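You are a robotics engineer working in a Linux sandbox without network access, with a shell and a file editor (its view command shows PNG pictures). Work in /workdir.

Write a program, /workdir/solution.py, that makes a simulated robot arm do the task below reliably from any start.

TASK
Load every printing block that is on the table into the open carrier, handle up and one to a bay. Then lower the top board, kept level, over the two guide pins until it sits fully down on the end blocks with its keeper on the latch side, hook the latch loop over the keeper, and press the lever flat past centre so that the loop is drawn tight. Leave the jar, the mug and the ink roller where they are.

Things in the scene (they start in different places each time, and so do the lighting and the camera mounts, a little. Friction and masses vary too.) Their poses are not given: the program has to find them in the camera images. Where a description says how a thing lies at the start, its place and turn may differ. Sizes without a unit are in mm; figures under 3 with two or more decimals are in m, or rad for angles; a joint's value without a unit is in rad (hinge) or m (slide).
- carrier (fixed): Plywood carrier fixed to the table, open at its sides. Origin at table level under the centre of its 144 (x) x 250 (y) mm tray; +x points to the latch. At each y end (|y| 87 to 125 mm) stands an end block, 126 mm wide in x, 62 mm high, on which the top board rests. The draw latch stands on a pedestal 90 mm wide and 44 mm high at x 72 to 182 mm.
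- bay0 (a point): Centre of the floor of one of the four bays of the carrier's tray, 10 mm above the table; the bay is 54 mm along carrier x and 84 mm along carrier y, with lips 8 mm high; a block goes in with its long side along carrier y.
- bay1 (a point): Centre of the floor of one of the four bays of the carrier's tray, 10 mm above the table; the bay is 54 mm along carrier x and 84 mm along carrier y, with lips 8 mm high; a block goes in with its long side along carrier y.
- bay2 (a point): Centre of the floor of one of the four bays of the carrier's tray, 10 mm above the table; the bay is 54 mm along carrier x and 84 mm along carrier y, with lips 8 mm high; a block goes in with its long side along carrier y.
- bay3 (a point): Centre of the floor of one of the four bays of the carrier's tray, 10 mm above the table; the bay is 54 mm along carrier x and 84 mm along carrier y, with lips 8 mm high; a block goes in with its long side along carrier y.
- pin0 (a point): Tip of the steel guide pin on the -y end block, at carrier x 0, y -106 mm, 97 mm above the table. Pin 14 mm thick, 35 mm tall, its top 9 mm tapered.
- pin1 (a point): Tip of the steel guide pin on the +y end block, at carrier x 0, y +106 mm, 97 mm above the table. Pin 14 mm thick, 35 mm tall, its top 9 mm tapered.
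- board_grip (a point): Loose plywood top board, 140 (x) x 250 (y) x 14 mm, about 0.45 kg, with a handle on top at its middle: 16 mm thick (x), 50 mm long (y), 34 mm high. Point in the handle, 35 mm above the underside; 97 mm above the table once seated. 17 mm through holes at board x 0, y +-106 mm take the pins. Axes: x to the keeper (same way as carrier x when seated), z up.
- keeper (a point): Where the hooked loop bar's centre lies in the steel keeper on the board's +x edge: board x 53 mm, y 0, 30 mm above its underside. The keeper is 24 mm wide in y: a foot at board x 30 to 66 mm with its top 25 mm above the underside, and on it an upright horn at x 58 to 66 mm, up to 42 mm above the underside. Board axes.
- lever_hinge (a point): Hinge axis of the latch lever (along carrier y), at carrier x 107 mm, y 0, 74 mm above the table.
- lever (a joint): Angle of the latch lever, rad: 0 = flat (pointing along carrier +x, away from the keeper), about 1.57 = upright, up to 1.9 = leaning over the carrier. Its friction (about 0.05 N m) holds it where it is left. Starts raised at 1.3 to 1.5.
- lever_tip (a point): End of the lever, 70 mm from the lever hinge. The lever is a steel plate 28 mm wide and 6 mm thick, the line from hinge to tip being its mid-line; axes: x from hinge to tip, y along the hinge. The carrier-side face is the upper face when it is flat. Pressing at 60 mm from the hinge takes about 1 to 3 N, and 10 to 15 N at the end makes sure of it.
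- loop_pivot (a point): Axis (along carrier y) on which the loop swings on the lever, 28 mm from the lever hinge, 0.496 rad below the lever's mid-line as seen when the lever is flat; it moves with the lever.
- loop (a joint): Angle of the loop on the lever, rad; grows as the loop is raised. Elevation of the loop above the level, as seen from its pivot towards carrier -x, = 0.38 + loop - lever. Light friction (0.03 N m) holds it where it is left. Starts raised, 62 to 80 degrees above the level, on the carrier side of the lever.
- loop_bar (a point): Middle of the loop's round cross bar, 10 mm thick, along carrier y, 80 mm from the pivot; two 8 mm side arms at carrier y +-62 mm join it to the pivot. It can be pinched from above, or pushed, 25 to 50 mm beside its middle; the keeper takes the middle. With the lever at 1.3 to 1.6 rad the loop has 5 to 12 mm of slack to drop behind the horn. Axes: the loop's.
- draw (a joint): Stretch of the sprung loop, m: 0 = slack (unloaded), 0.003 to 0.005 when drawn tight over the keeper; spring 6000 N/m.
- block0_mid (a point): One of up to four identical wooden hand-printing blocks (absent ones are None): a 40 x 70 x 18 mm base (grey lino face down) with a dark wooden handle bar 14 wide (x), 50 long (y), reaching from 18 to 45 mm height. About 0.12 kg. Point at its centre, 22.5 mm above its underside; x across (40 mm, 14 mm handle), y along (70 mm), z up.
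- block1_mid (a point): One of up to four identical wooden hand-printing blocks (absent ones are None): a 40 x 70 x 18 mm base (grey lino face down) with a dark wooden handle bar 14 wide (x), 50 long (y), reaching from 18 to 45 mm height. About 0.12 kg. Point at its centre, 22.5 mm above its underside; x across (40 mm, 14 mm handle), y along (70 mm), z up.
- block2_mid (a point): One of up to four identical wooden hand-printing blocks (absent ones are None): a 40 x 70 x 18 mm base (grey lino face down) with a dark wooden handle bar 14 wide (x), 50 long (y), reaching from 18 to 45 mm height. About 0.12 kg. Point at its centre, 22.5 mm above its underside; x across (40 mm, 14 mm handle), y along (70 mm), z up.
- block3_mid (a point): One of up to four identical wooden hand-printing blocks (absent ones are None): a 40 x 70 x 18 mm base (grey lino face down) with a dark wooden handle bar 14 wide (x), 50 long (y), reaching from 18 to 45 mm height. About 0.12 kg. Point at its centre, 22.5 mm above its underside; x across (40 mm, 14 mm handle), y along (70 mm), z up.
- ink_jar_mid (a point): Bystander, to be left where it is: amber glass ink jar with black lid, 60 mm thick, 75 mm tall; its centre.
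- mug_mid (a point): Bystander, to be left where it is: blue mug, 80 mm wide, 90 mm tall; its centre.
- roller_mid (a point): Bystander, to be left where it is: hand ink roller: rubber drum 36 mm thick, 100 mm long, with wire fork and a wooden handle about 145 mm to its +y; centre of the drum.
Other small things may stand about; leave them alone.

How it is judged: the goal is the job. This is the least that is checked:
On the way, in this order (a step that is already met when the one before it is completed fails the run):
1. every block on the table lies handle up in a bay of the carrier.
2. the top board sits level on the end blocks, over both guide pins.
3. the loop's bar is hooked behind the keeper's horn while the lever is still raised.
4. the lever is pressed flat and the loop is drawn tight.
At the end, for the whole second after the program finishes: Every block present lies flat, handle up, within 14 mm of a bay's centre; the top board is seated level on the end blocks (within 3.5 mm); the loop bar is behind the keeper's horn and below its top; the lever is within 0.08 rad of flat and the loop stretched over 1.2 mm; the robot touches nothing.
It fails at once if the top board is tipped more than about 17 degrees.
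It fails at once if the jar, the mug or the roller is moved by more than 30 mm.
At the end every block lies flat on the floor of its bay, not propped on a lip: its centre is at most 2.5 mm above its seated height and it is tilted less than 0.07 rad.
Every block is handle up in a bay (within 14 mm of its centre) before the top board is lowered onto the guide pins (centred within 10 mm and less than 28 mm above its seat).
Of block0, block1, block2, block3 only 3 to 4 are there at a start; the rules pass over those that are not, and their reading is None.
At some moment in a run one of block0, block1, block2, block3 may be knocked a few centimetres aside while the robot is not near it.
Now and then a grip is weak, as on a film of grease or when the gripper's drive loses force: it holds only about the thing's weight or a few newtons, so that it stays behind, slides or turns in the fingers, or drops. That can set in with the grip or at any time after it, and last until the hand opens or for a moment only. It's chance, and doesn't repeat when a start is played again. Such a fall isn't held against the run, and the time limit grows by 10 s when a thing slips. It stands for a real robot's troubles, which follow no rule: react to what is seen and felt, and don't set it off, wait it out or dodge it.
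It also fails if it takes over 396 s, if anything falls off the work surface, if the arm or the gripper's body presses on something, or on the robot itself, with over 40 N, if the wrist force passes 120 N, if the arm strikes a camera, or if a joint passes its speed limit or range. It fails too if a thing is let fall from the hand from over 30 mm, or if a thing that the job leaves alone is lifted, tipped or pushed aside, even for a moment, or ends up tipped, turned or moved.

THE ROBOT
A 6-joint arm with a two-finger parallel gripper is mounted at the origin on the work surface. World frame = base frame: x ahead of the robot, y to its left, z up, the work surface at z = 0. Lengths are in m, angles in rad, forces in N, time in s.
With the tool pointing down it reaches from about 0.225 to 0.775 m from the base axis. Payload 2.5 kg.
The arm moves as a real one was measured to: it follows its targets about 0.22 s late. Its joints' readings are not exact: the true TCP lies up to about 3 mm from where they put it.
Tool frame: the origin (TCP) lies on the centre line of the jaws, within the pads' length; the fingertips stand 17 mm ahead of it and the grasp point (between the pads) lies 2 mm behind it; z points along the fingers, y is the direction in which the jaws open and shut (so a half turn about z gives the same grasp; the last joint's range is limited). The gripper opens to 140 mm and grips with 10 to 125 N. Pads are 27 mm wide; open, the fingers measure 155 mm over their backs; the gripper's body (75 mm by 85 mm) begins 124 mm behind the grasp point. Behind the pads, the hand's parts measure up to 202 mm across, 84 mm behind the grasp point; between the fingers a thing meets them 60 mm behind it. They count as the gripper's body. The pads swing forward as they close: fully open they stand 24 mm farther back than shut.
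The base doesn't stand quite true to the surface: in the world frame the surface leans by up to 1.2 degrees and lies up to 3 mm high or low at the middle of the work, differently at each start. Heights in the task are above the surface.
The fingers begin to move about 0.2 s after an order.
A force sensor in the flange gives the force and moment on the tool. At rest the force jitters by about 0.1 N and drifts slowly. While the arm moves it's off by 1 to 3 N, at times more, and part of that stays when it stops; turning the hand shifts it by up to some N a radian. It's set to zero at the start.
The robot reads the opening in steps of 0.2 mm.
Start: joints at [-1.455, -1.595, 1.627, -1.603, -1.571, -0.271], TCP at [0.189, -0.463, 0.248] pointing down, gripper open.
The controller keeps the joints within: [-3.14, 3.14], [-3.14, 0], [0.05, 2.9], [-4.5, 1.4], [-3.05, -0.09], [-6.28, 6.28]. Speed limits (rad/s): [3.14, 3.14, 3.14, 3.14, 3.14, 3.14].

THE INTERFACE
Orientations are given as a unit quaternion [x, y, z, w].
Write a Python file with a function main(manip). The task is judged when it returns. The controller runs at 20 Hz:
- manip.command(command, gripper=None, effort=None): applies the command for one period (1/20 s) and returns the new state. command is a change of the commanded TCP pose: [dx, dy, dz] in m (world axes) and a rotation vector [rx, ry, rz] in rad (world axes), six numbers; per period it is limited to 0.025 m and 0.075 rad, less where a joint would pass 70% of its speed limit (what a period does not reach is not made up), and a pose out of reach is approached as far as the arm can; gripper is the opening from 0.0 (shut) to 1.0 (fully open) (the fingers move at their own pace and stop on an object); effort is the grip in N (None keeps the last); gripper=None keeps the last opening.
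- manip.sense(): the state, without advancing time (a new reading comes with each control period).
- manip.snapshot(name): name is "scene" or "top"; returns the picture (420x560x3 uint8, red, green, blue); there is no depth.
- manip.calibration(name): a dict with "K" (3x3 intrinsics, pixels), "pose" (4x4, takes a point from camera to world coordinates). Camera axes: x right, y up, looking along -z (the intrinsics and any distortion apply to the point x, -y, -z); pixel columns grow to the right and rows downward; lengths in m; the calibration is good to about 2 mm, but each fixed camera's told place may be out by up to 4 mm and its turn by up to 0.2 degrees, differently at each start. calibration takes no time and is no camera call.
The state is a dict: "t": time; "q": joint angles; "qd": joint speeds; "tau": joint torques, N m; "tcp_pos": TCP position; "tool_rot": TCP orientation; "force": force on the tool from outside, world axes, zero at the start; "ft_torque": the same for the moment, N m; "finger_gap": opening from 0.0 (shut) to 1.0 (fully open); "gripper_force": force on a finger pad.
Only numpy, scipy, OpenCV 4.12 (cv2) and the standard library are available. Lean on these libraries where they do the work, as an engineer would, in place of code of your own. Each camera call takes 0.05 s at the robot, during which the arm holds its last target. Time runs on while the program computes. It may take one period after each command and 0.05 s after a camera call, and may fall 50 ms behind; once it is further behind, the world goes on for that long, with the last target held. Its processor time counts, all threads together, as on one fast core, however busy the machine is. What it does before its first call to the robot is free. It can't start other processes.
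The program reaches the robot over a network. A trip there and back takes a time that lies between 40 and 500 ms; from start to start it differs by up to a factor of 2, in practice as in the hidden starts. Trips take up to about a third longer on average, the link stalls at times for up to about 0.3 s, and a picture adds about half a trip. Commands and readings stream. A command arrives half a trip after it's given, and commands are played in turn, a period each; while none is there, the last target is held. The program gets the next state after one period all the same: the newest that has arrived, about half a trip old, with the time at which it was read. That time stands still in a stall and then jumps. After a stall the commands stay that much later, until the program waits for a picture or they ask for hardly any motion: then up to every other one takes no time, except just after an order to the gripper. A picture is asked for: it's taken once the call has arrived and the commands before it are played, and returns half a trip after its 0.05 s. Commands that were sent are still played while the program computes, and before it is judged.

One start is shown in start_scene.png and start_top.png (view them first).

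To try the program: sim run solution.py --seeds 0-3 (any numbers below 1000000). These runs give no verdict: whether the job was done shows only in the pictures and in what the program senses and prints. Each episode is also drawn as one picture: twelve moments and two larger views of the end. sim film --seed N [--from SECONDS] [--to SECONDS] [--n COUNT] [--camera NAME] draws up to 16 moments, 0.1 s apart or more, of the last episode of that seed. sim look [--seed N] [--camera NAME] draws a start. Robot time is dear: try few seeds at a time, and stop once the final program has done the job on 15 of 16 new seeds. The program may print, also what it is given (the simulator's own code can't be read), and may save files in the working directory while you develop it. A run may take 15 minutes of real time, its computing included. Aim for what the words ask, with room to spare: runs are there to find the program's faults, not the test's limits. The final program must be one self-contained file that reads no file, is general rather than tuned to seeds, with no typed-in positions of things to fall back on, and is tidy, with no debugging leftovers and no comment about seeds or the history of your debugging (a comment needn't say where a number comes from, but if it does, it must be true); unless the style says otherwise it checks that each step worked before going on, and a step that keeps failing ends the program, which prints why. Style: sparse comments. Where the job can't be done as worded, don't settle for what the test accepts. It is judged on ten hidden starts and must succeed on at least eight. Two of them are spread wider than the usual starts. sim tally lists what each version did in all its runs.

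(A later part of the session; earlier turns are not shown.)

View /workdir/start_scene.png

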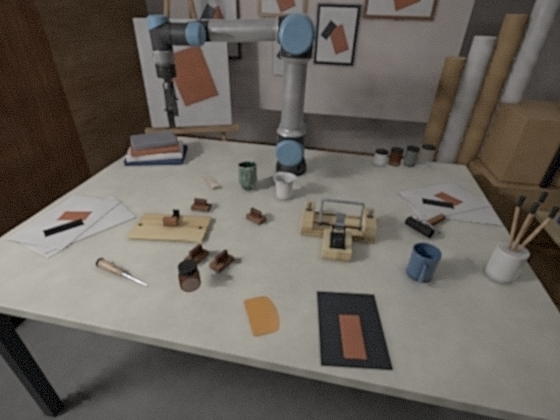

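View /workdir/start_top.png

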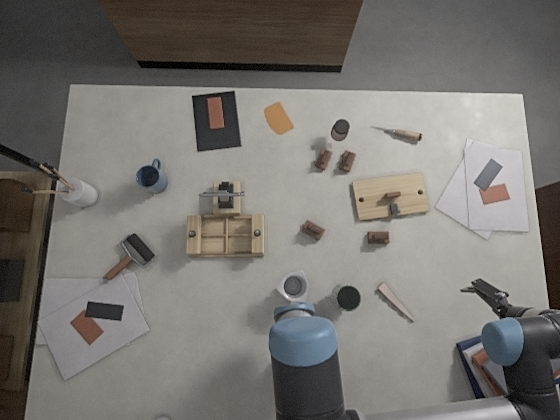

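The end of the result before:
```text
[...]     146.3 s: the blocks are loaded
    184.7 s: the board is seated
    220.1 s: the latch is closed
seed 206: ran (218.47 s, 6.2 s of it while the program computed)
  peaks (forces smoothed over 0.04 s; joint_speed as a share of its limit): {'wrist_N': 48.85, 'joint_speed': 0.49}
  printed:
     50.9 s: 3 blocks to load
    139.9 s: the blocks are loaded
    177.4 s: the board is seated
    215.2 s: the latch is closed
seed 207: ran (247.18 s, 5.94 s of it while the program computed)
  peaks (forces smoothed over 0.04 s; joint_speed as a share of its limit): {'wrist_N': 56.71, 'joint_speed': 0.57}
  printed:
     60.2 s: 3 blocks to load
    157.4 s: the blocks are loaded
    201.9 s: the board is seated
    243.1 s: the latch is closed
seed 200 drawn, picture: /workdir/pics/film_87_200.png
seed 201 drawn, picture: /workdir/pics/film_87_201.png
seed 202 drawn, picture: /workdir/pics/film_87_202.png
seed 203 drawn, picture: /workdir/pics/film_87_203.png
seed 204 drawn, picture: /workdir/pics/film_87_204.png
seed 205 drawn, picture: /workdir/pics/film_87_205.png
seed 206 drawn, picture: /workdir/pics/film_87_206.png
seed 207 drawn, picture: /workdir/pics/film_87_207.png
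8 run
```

```bash
cd /workdir; sim run solution.py --seeds 208-215; sim tally | tail -4; cat > ends.py <<'E'
import cv2,glob,numpy as np,sys
ims=[]
for s in range(200,216):
    im=cv2.imread(sorted(glob.glob('pics/film_*_%d.png'%s))[-1])
    o=np.hstack([im[810:990,130:360],im[860:1040,850:1080]]);cv2.putText(o,str(s),(3,14),0,.5,(0,0,255));ims.append(o)
cv2.imwrite('pics/z.png',cv2.resize(np.vstack([np.hstack(ims[i:i+3]+[ims[0]*0]*(3-len(ims[i:i+3]))) for i in range(0,16,3)]),None,fx=1.45,fy=1.45,interpolation=cv2.INTER_CUBIC))
E
python3 ends.py
```

View /workdir/pics/z.png

```text
seed 208: ran (250.34 s, 7.15 s of it while the program computed)
  peaks (forces smoothed over 0.04 s; joint_speed as a share of its limit): {'wrist_N': 51.68, 'joint_speed': 0.52}
  printed:
     54.0 s: 4 blocks to load
    167.3 s: the blocks are loaded
    208.1 s: the board is seated
    246.9 s: the latch is closed
seed 209: ran (237.18 s, 7.7 s of it while the program computed)
  peaks (forces smoothed over 0.04 s; joint_speed as a share of its limit): {'wrist_N': 41.85, 'joint_speed': 0.51}
  printed:
     52.7 s: 4 blocks to load
    156.6 s: the blocks are loaded
    196.2 s: the board is seated
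    233.7 s: the latch is closed
seed 210: ran (206.51 s, 5.92 s of it while the program computed)
  peaks (forces smoothed over 0.04 s; joint_speed as a share of its limit): {'wrist_N': 38.69, 'joint_speed': 0.48}
  printed:
     49.6 s: 3 blocks to load
    130.4 s: the blocks are loaded
    167.0 s: the board is seated
    203.4 s: the latch is closed
seed 211: ran (241.92 s, 7.18 s of it while the program computed)
  peaks (forces smoothed over 0.04 s; joint_speed as a share of its limit): {'wrist_N': 54.31, 'joint_speed': 0.54}
  printed:
     54.0 s: 4 blocks to load
    162.3 s: the blocks are loaded
    201.2 s: the board is seated
    238.6 s: the latch is closed
seed 212: ran (290.25 s, 7.86 s of it while the program computed)
  peaks (forces smoothed over 0.04 s; joint_speed as a share of its limit): {'wrist_N': 52.22, 'joint_speed': 0.54}
  printed:
     58.0 s: 4 blocks to load
    176.2 s: the blocks are loaded
    197.8 s: the board has slipped
    200.9 s: the blocks are loaded
    245.9 s: the board is seated
    285.9 s: the latch is closed
seed 213: ran (230.83 s, 6.14 s of it while the program computed)
  peaks (forces smoothed over 0.04 s; joint_speed as a share of its limit): {'wrist_N': 51.12, 'joint_speed': 0.54}
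  printed:
     56.2 s: 3 blocks to load
    142.2 s: the blocks are loaded
    185.2 s: the board is seated
    227.0 s: the latch is closed
seed 214: ran (231.52 s, 6.24 s of it while the program computed)
  peaks (forces smoothed over 0.04 s; joint_speed as a share of its limit): {'wrist_N': 54.91, 'joint_speed': 0.55}
  printed:
     53.7 s: 3 blocks to load
    148.4 s: the blocks are loaded
    189.0 s: the board is seated
    227.8 s: the latch is closed
seed 215: ran (212.03 s, 6.25 s of it while the program computed)
  peaks (forces smoothed over 0.04 s; joint_speed as a share of its limit): {'wrist_N': 46.44, 'joint_speed': 0.5}
  printed:
     51.5 s: 3 blocks to load
    133.7 s: the blocks are loaded
    172.0 s: the board is seated
    208.9 s: the latch is closed
seed 208 drawn, picture: /workdir/pics/film_95_208.png
seed 209 drawn, picture: /workdir/pics/film_95_209.png
seed 210 drawn, picture: /workdir/pics/film_95_210.png
seed 211 drawn, picture: /workdir/pics/film_95_211.png
seed 212 drawn, picture: /workdir/pics/film_95_212.png
seed 213 drawn, picture: /workdir/pics/film_95_213.png
seed 214 drawn, picture: /workdir/pics/film_95_214.png
seed 215 drawn, picture: /workdir/pics/film_95_215.png
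8 run
version 10, dev.py: 4 runs, on seeds 104-107; peak wrist force 121 N, highest fall 90 mm, largest shift of a thing to be left alone 0 mm
version 11, dev.py: 4 runs, on seeds 104-107; peak wrist force 98 N, highest fall 90 mm, largest shift of a thing to be left alone 0 mm
version 12, dev.py: 4 runs, on seeds 104-107; peak wrist force 98 N, highest fall 30 mm, largest shift of a thing to be left alone 0 mm
version 13, solution.py as it stands: 16 runs, on seeds 200-215; peak wrist force 57 N, highest fall 73 mm, largest shift of a thing to be left alone 0 mm
```

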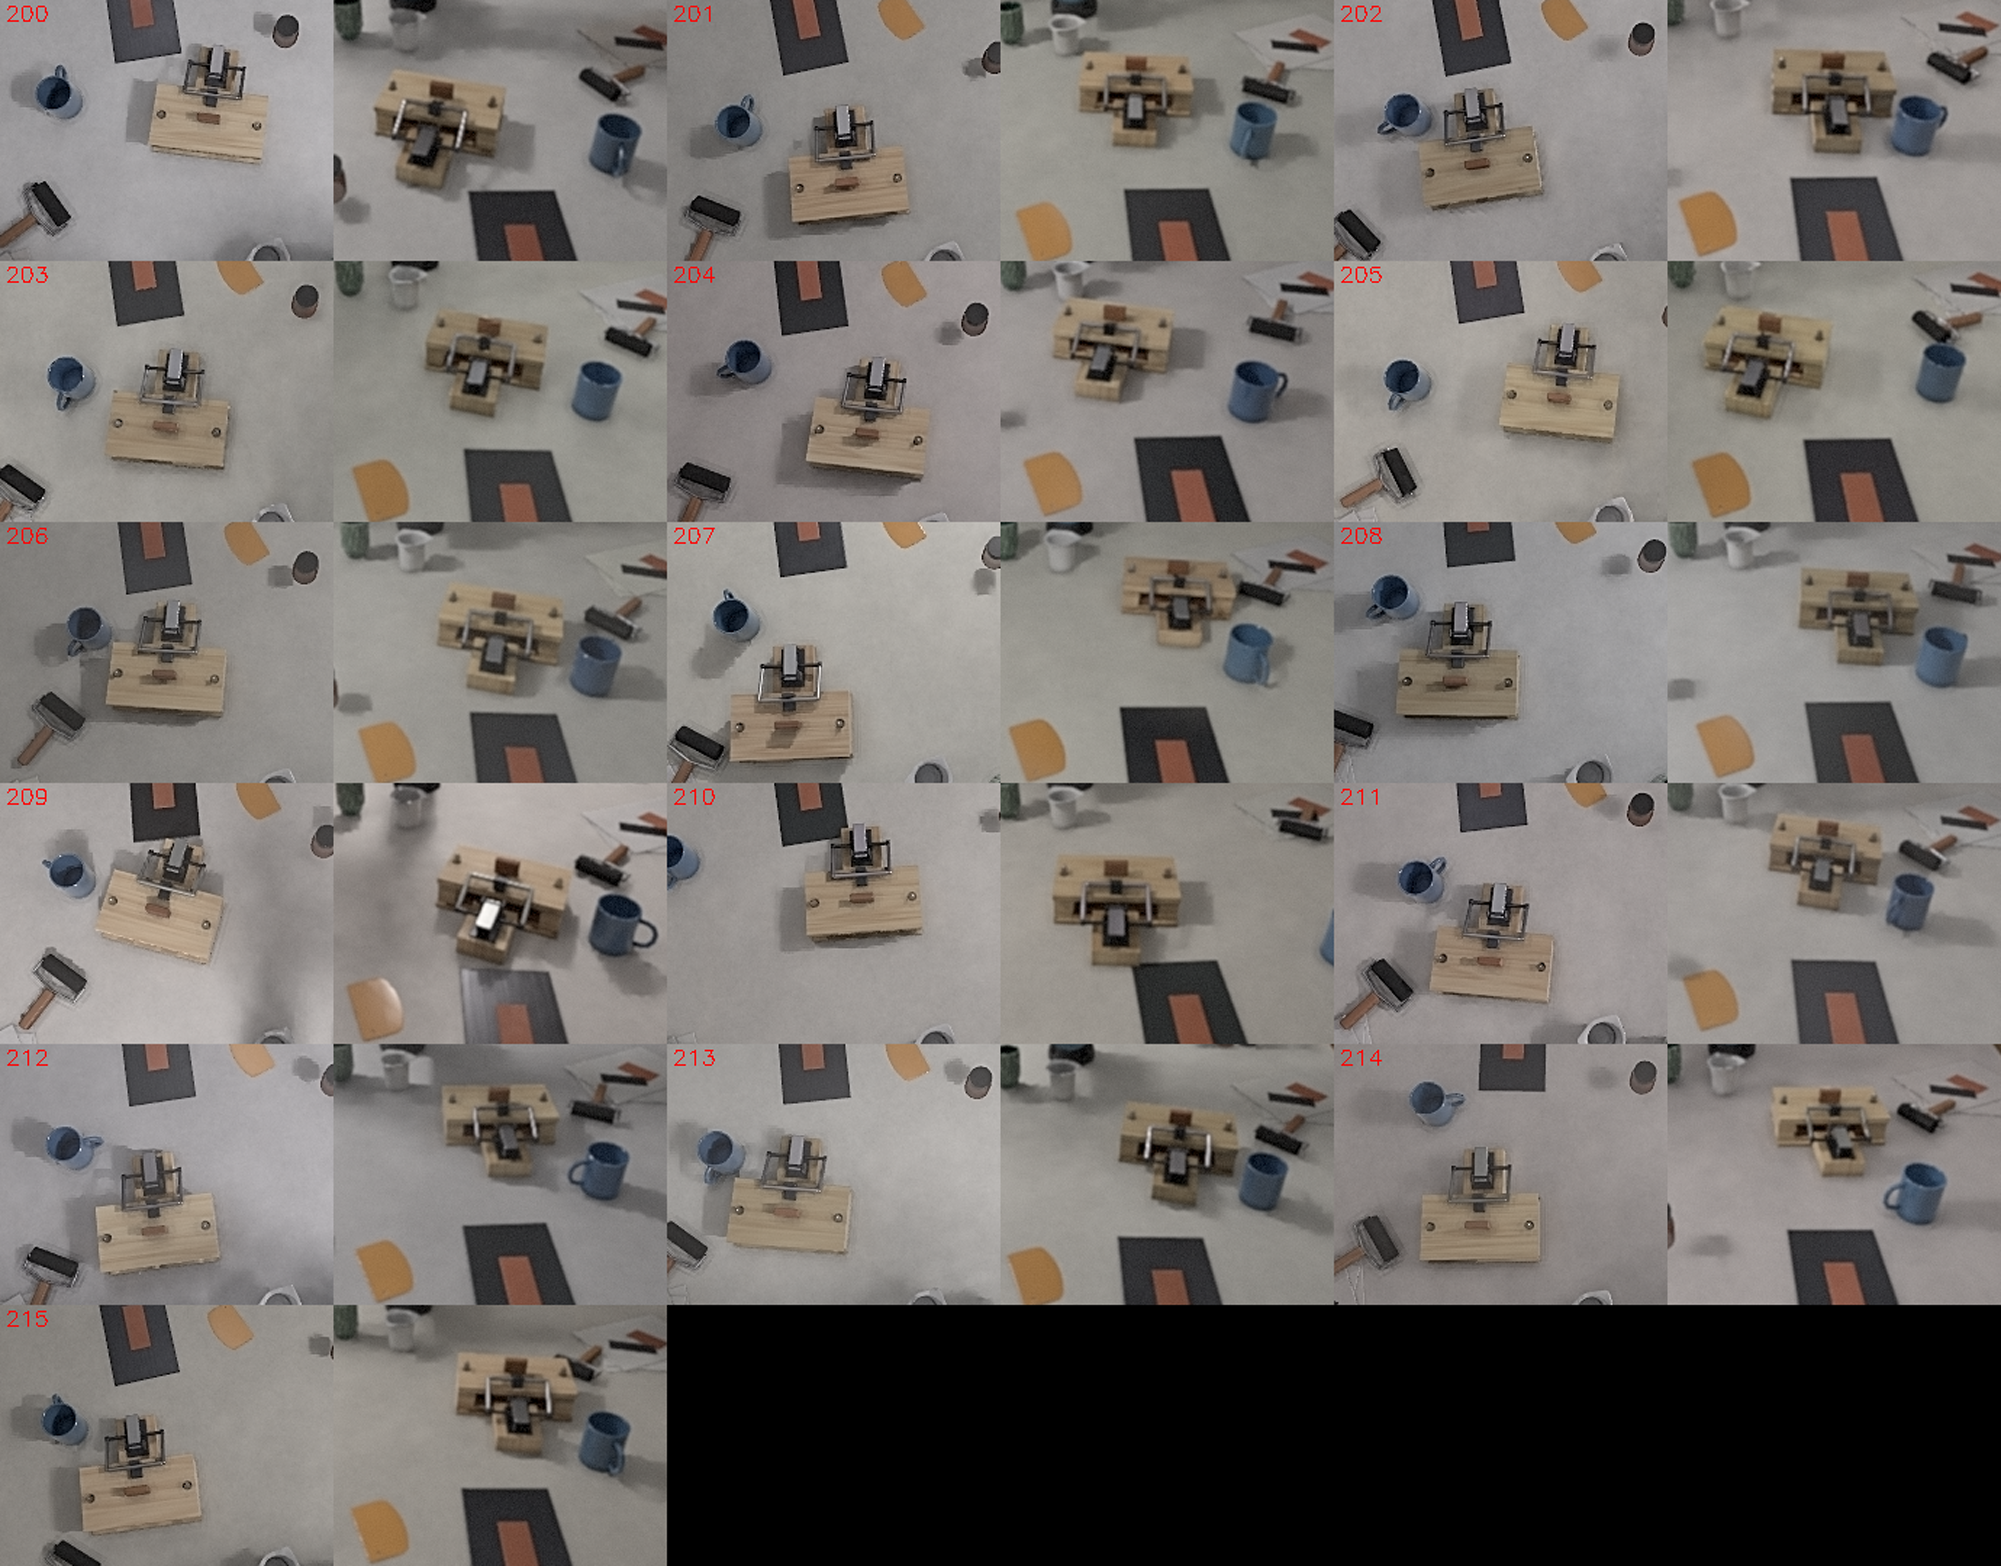

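```bash
cd /workdir; python3 -c "
import cv2,glob,numpy as np
ims=[]
for s in range(200,216):
    o=cv2.imread(sorted(glob.glob('pics/film_*_%d.png'%s))[-1])[770:1040,110:570].copy();cv2.putText(o,str(s),(3,14),0,.5,(0,0,255));ims.append(o)
cv2.imwrite('pics/z.png',np.vstack([np.hstack(ims[i:i+4]) for i in range(0,16,4)]))"
sim film --seed 212 --from 191 --to 198.5 --n 16 --camera scene; sim film --seed 203 --from 132.5 --to 137 --n 16 --camera scene; sim film --seed 205 --from 85 --to 89.5 --n 16 --camera scene; sim tally
```

View /workdir/pics/z.png

```text
picture: /workdir/pics/part_1_212.png
picture: /workdir/pics/part_2_203.png
picture: /workdir/pics/part_3_205.png
versions 1-1: 2 runs
version 2, grab.py: 14 runs, on seeds 2-15; peak wrist force 0 N, highest fall 0 mm, largest shift of a thing to be left alone 0 mm
version 3, e1.py: 1 runs, on seeds 1; peak wrist force 64 N, highest fall 0 mm, largest shift of a thing to be left alone 0 mm
version 4, dev.py: 1 runs, on seeds 0; peak wrist force 33 N, highest fall 0 mm, largest shift of a thing to be left alone 0 mm
version 5, dev.py: 3 runs, on seeds 7,10,14; peak wrist force 41 N, highest fall 0 mm, largest shift of a thing to be left alone 0 mm
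version 6, dev.py: 4 runs, on seeds 2,5,9,12; peak wrist force 104 N, highest fall 68 mm, largest shift of a thing to be left alone 0 mm
version 7, dev.py: 4 runs, on seeds 100-103; peak wrist force 125 N, highest fall 0 mm, largest shift of a thing to be left alone 0 mm
version 8, grab.py: 32 runs, on seeds 100,102,104-133; peak wrist force 0 N, highest fall 0 mm, largest shift of a thing to be left alone 0 mm
version 9, dev.py: 6 runs, on seeds 100,102,115,122,124,132; peak wrist force 48 N, highest fall 0 mm, largest shift of a thing to be left alone 0 mm
version 10, dev.py: 4 runs, on seeds 104-107; peak wrist force 121 N, highest fall 90 mm, largest shift of a thing to be left alone 0 mm
version 11, dev.py: 4 runs, on seeds 104-107; peak wrist force 98 N, highest fall 90 mm, largest shift of a thing to be left alone 0 mm
version 12, dev.py: 4 runs, on seeds 104-107; peak wrist force 98 N, highest fall 30 mm, largest shift of a thing to be left alone 0 mm
version 13, solution.py as it stands: 16 runs, on seeds 200-215; peak wrist force 57 N, highest fall 73 mm, largest shift of a thing to be left alone 0 mm
```

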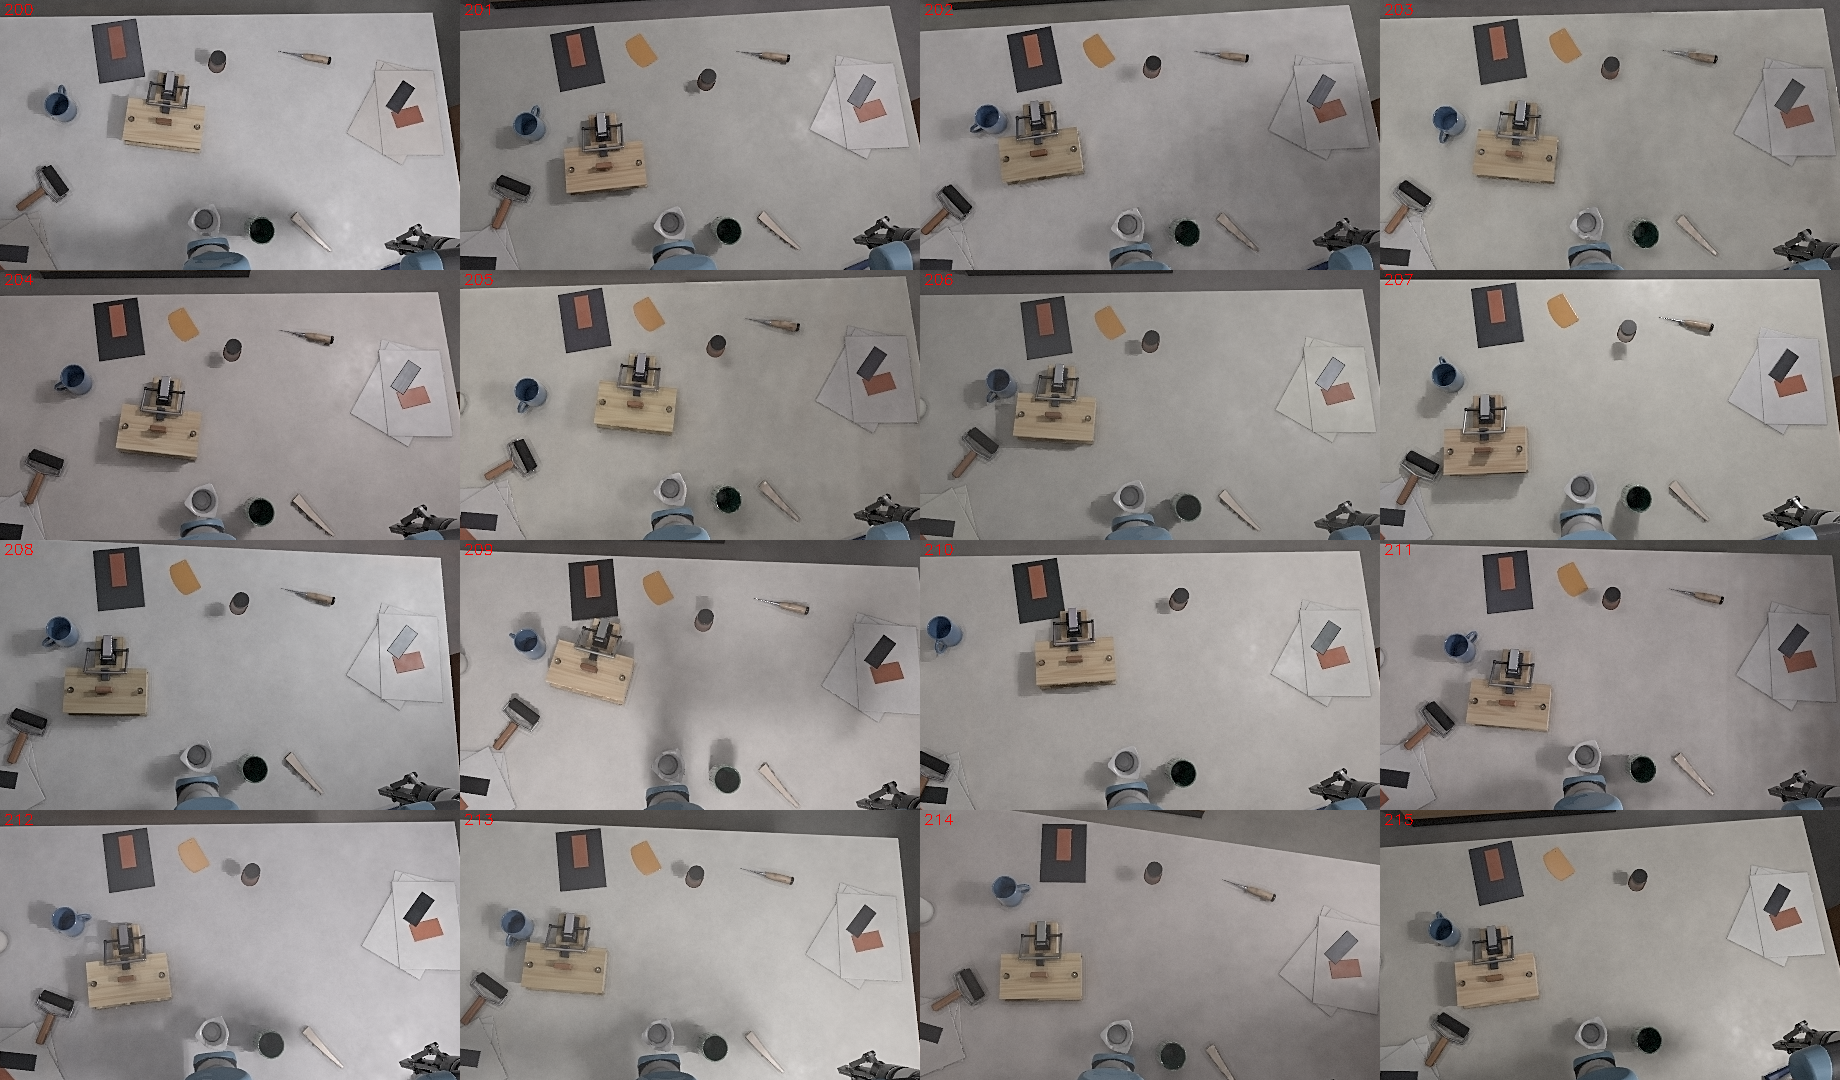

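View /workdir/pics/part_1_212.png

View /workdir/pics/part_2_203.png

View /workdir/pics/part_3_205.png

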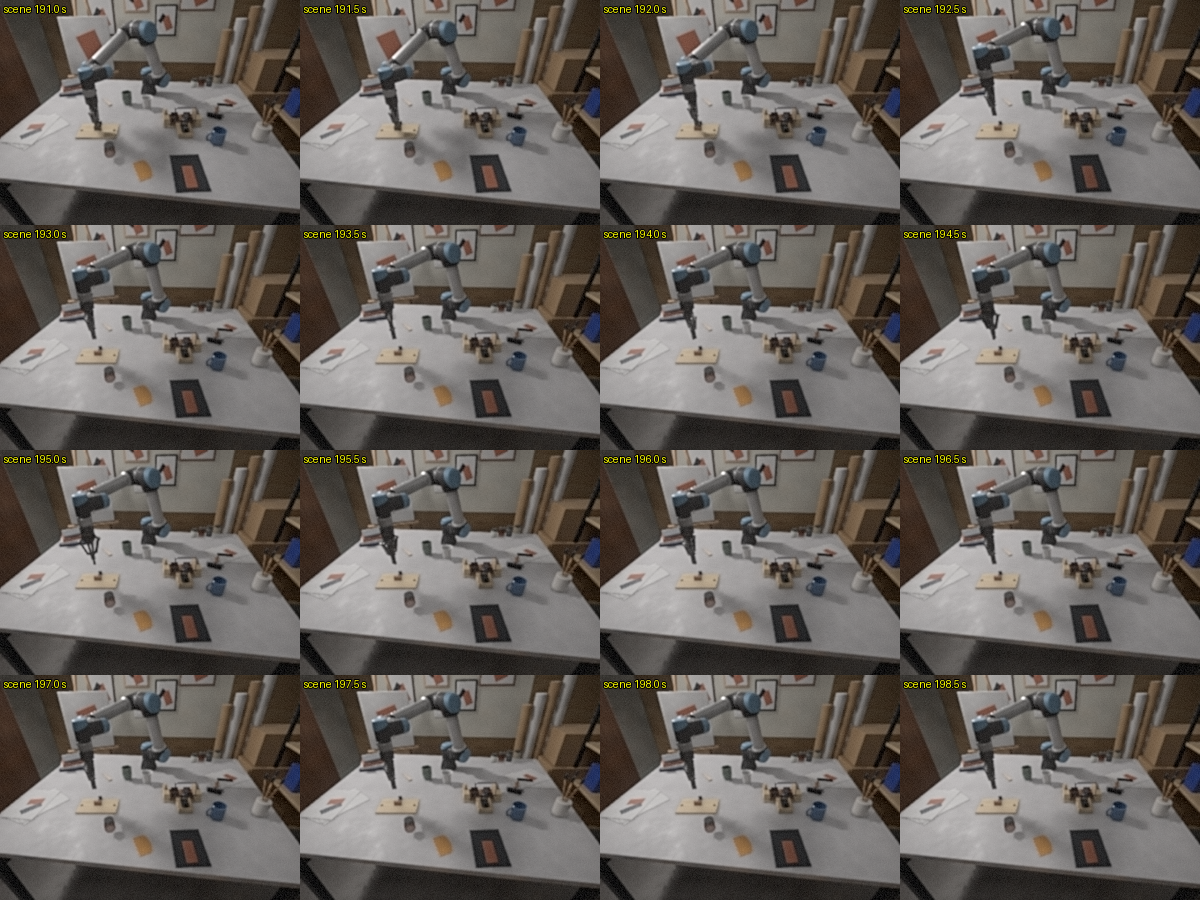

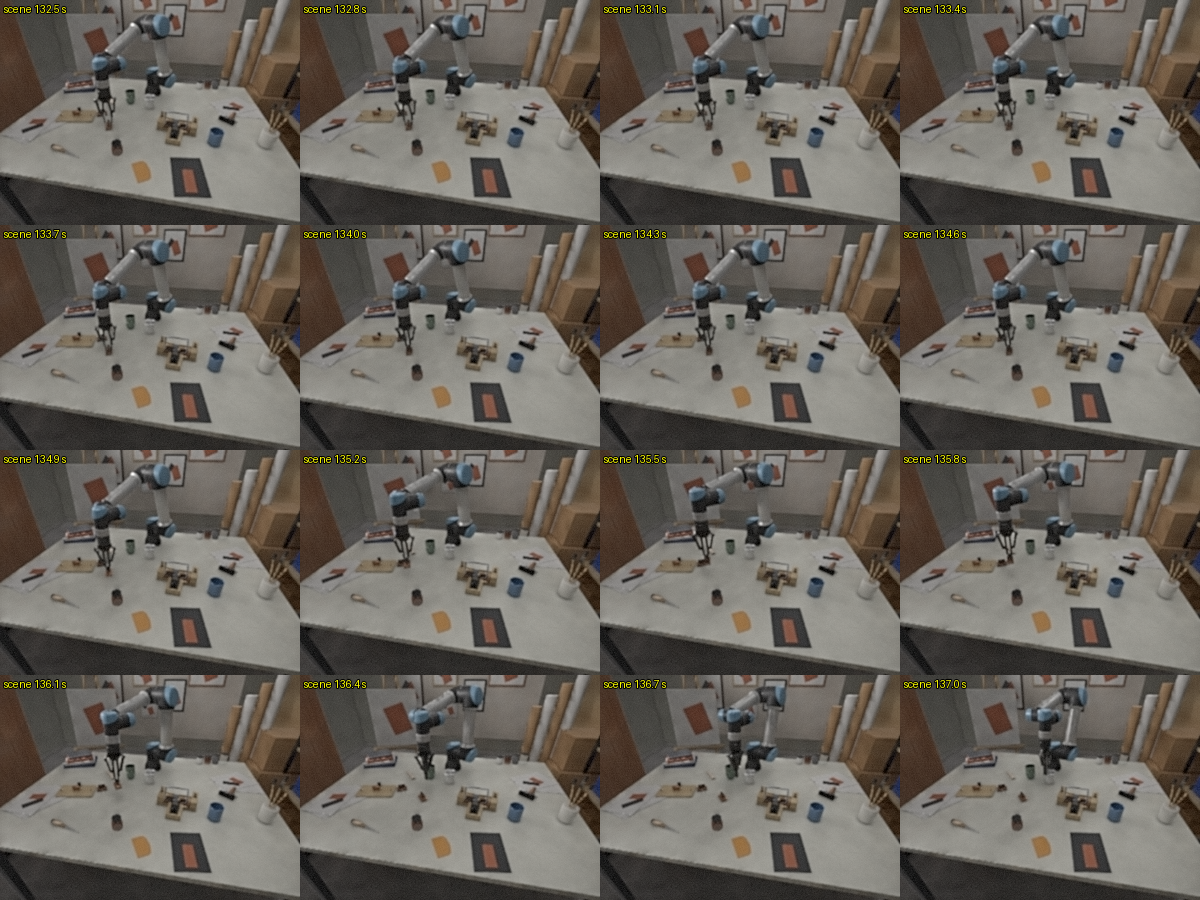

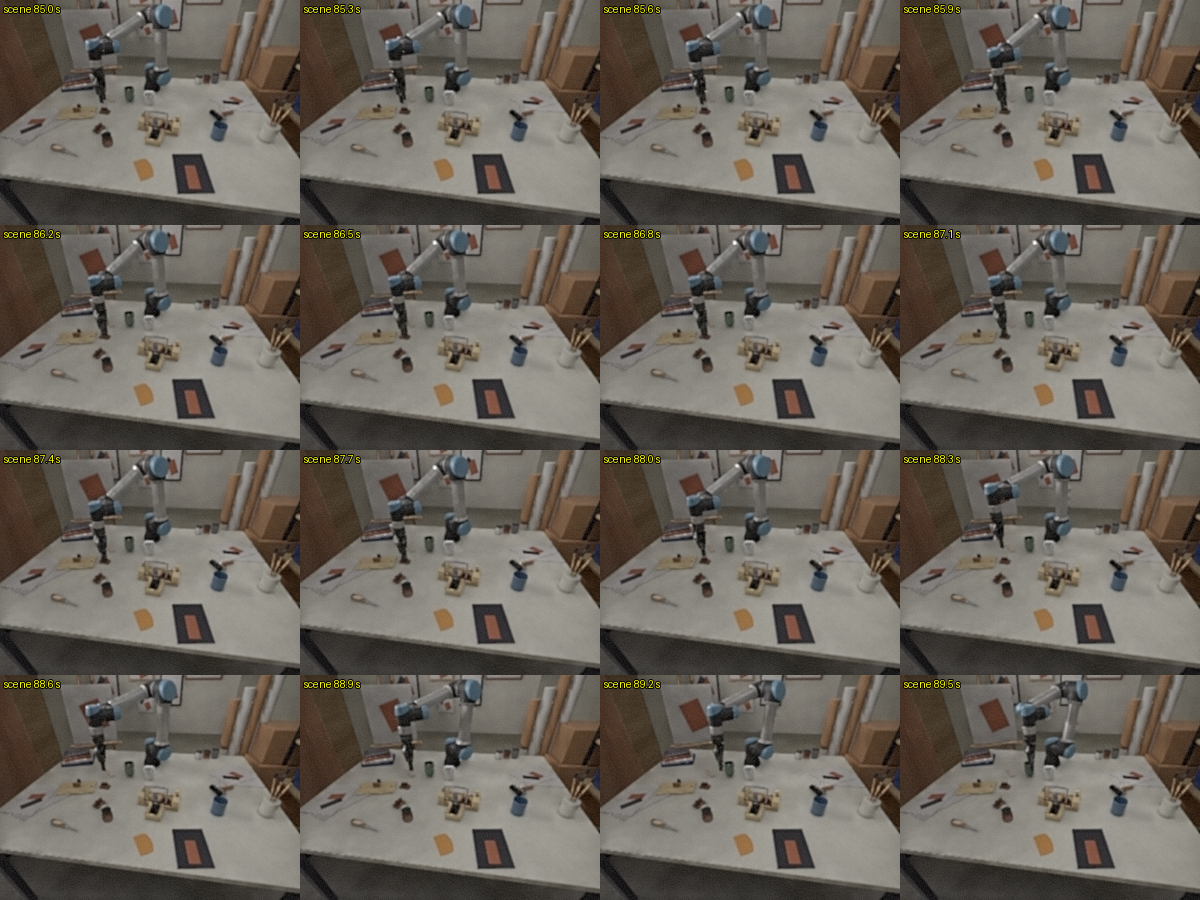

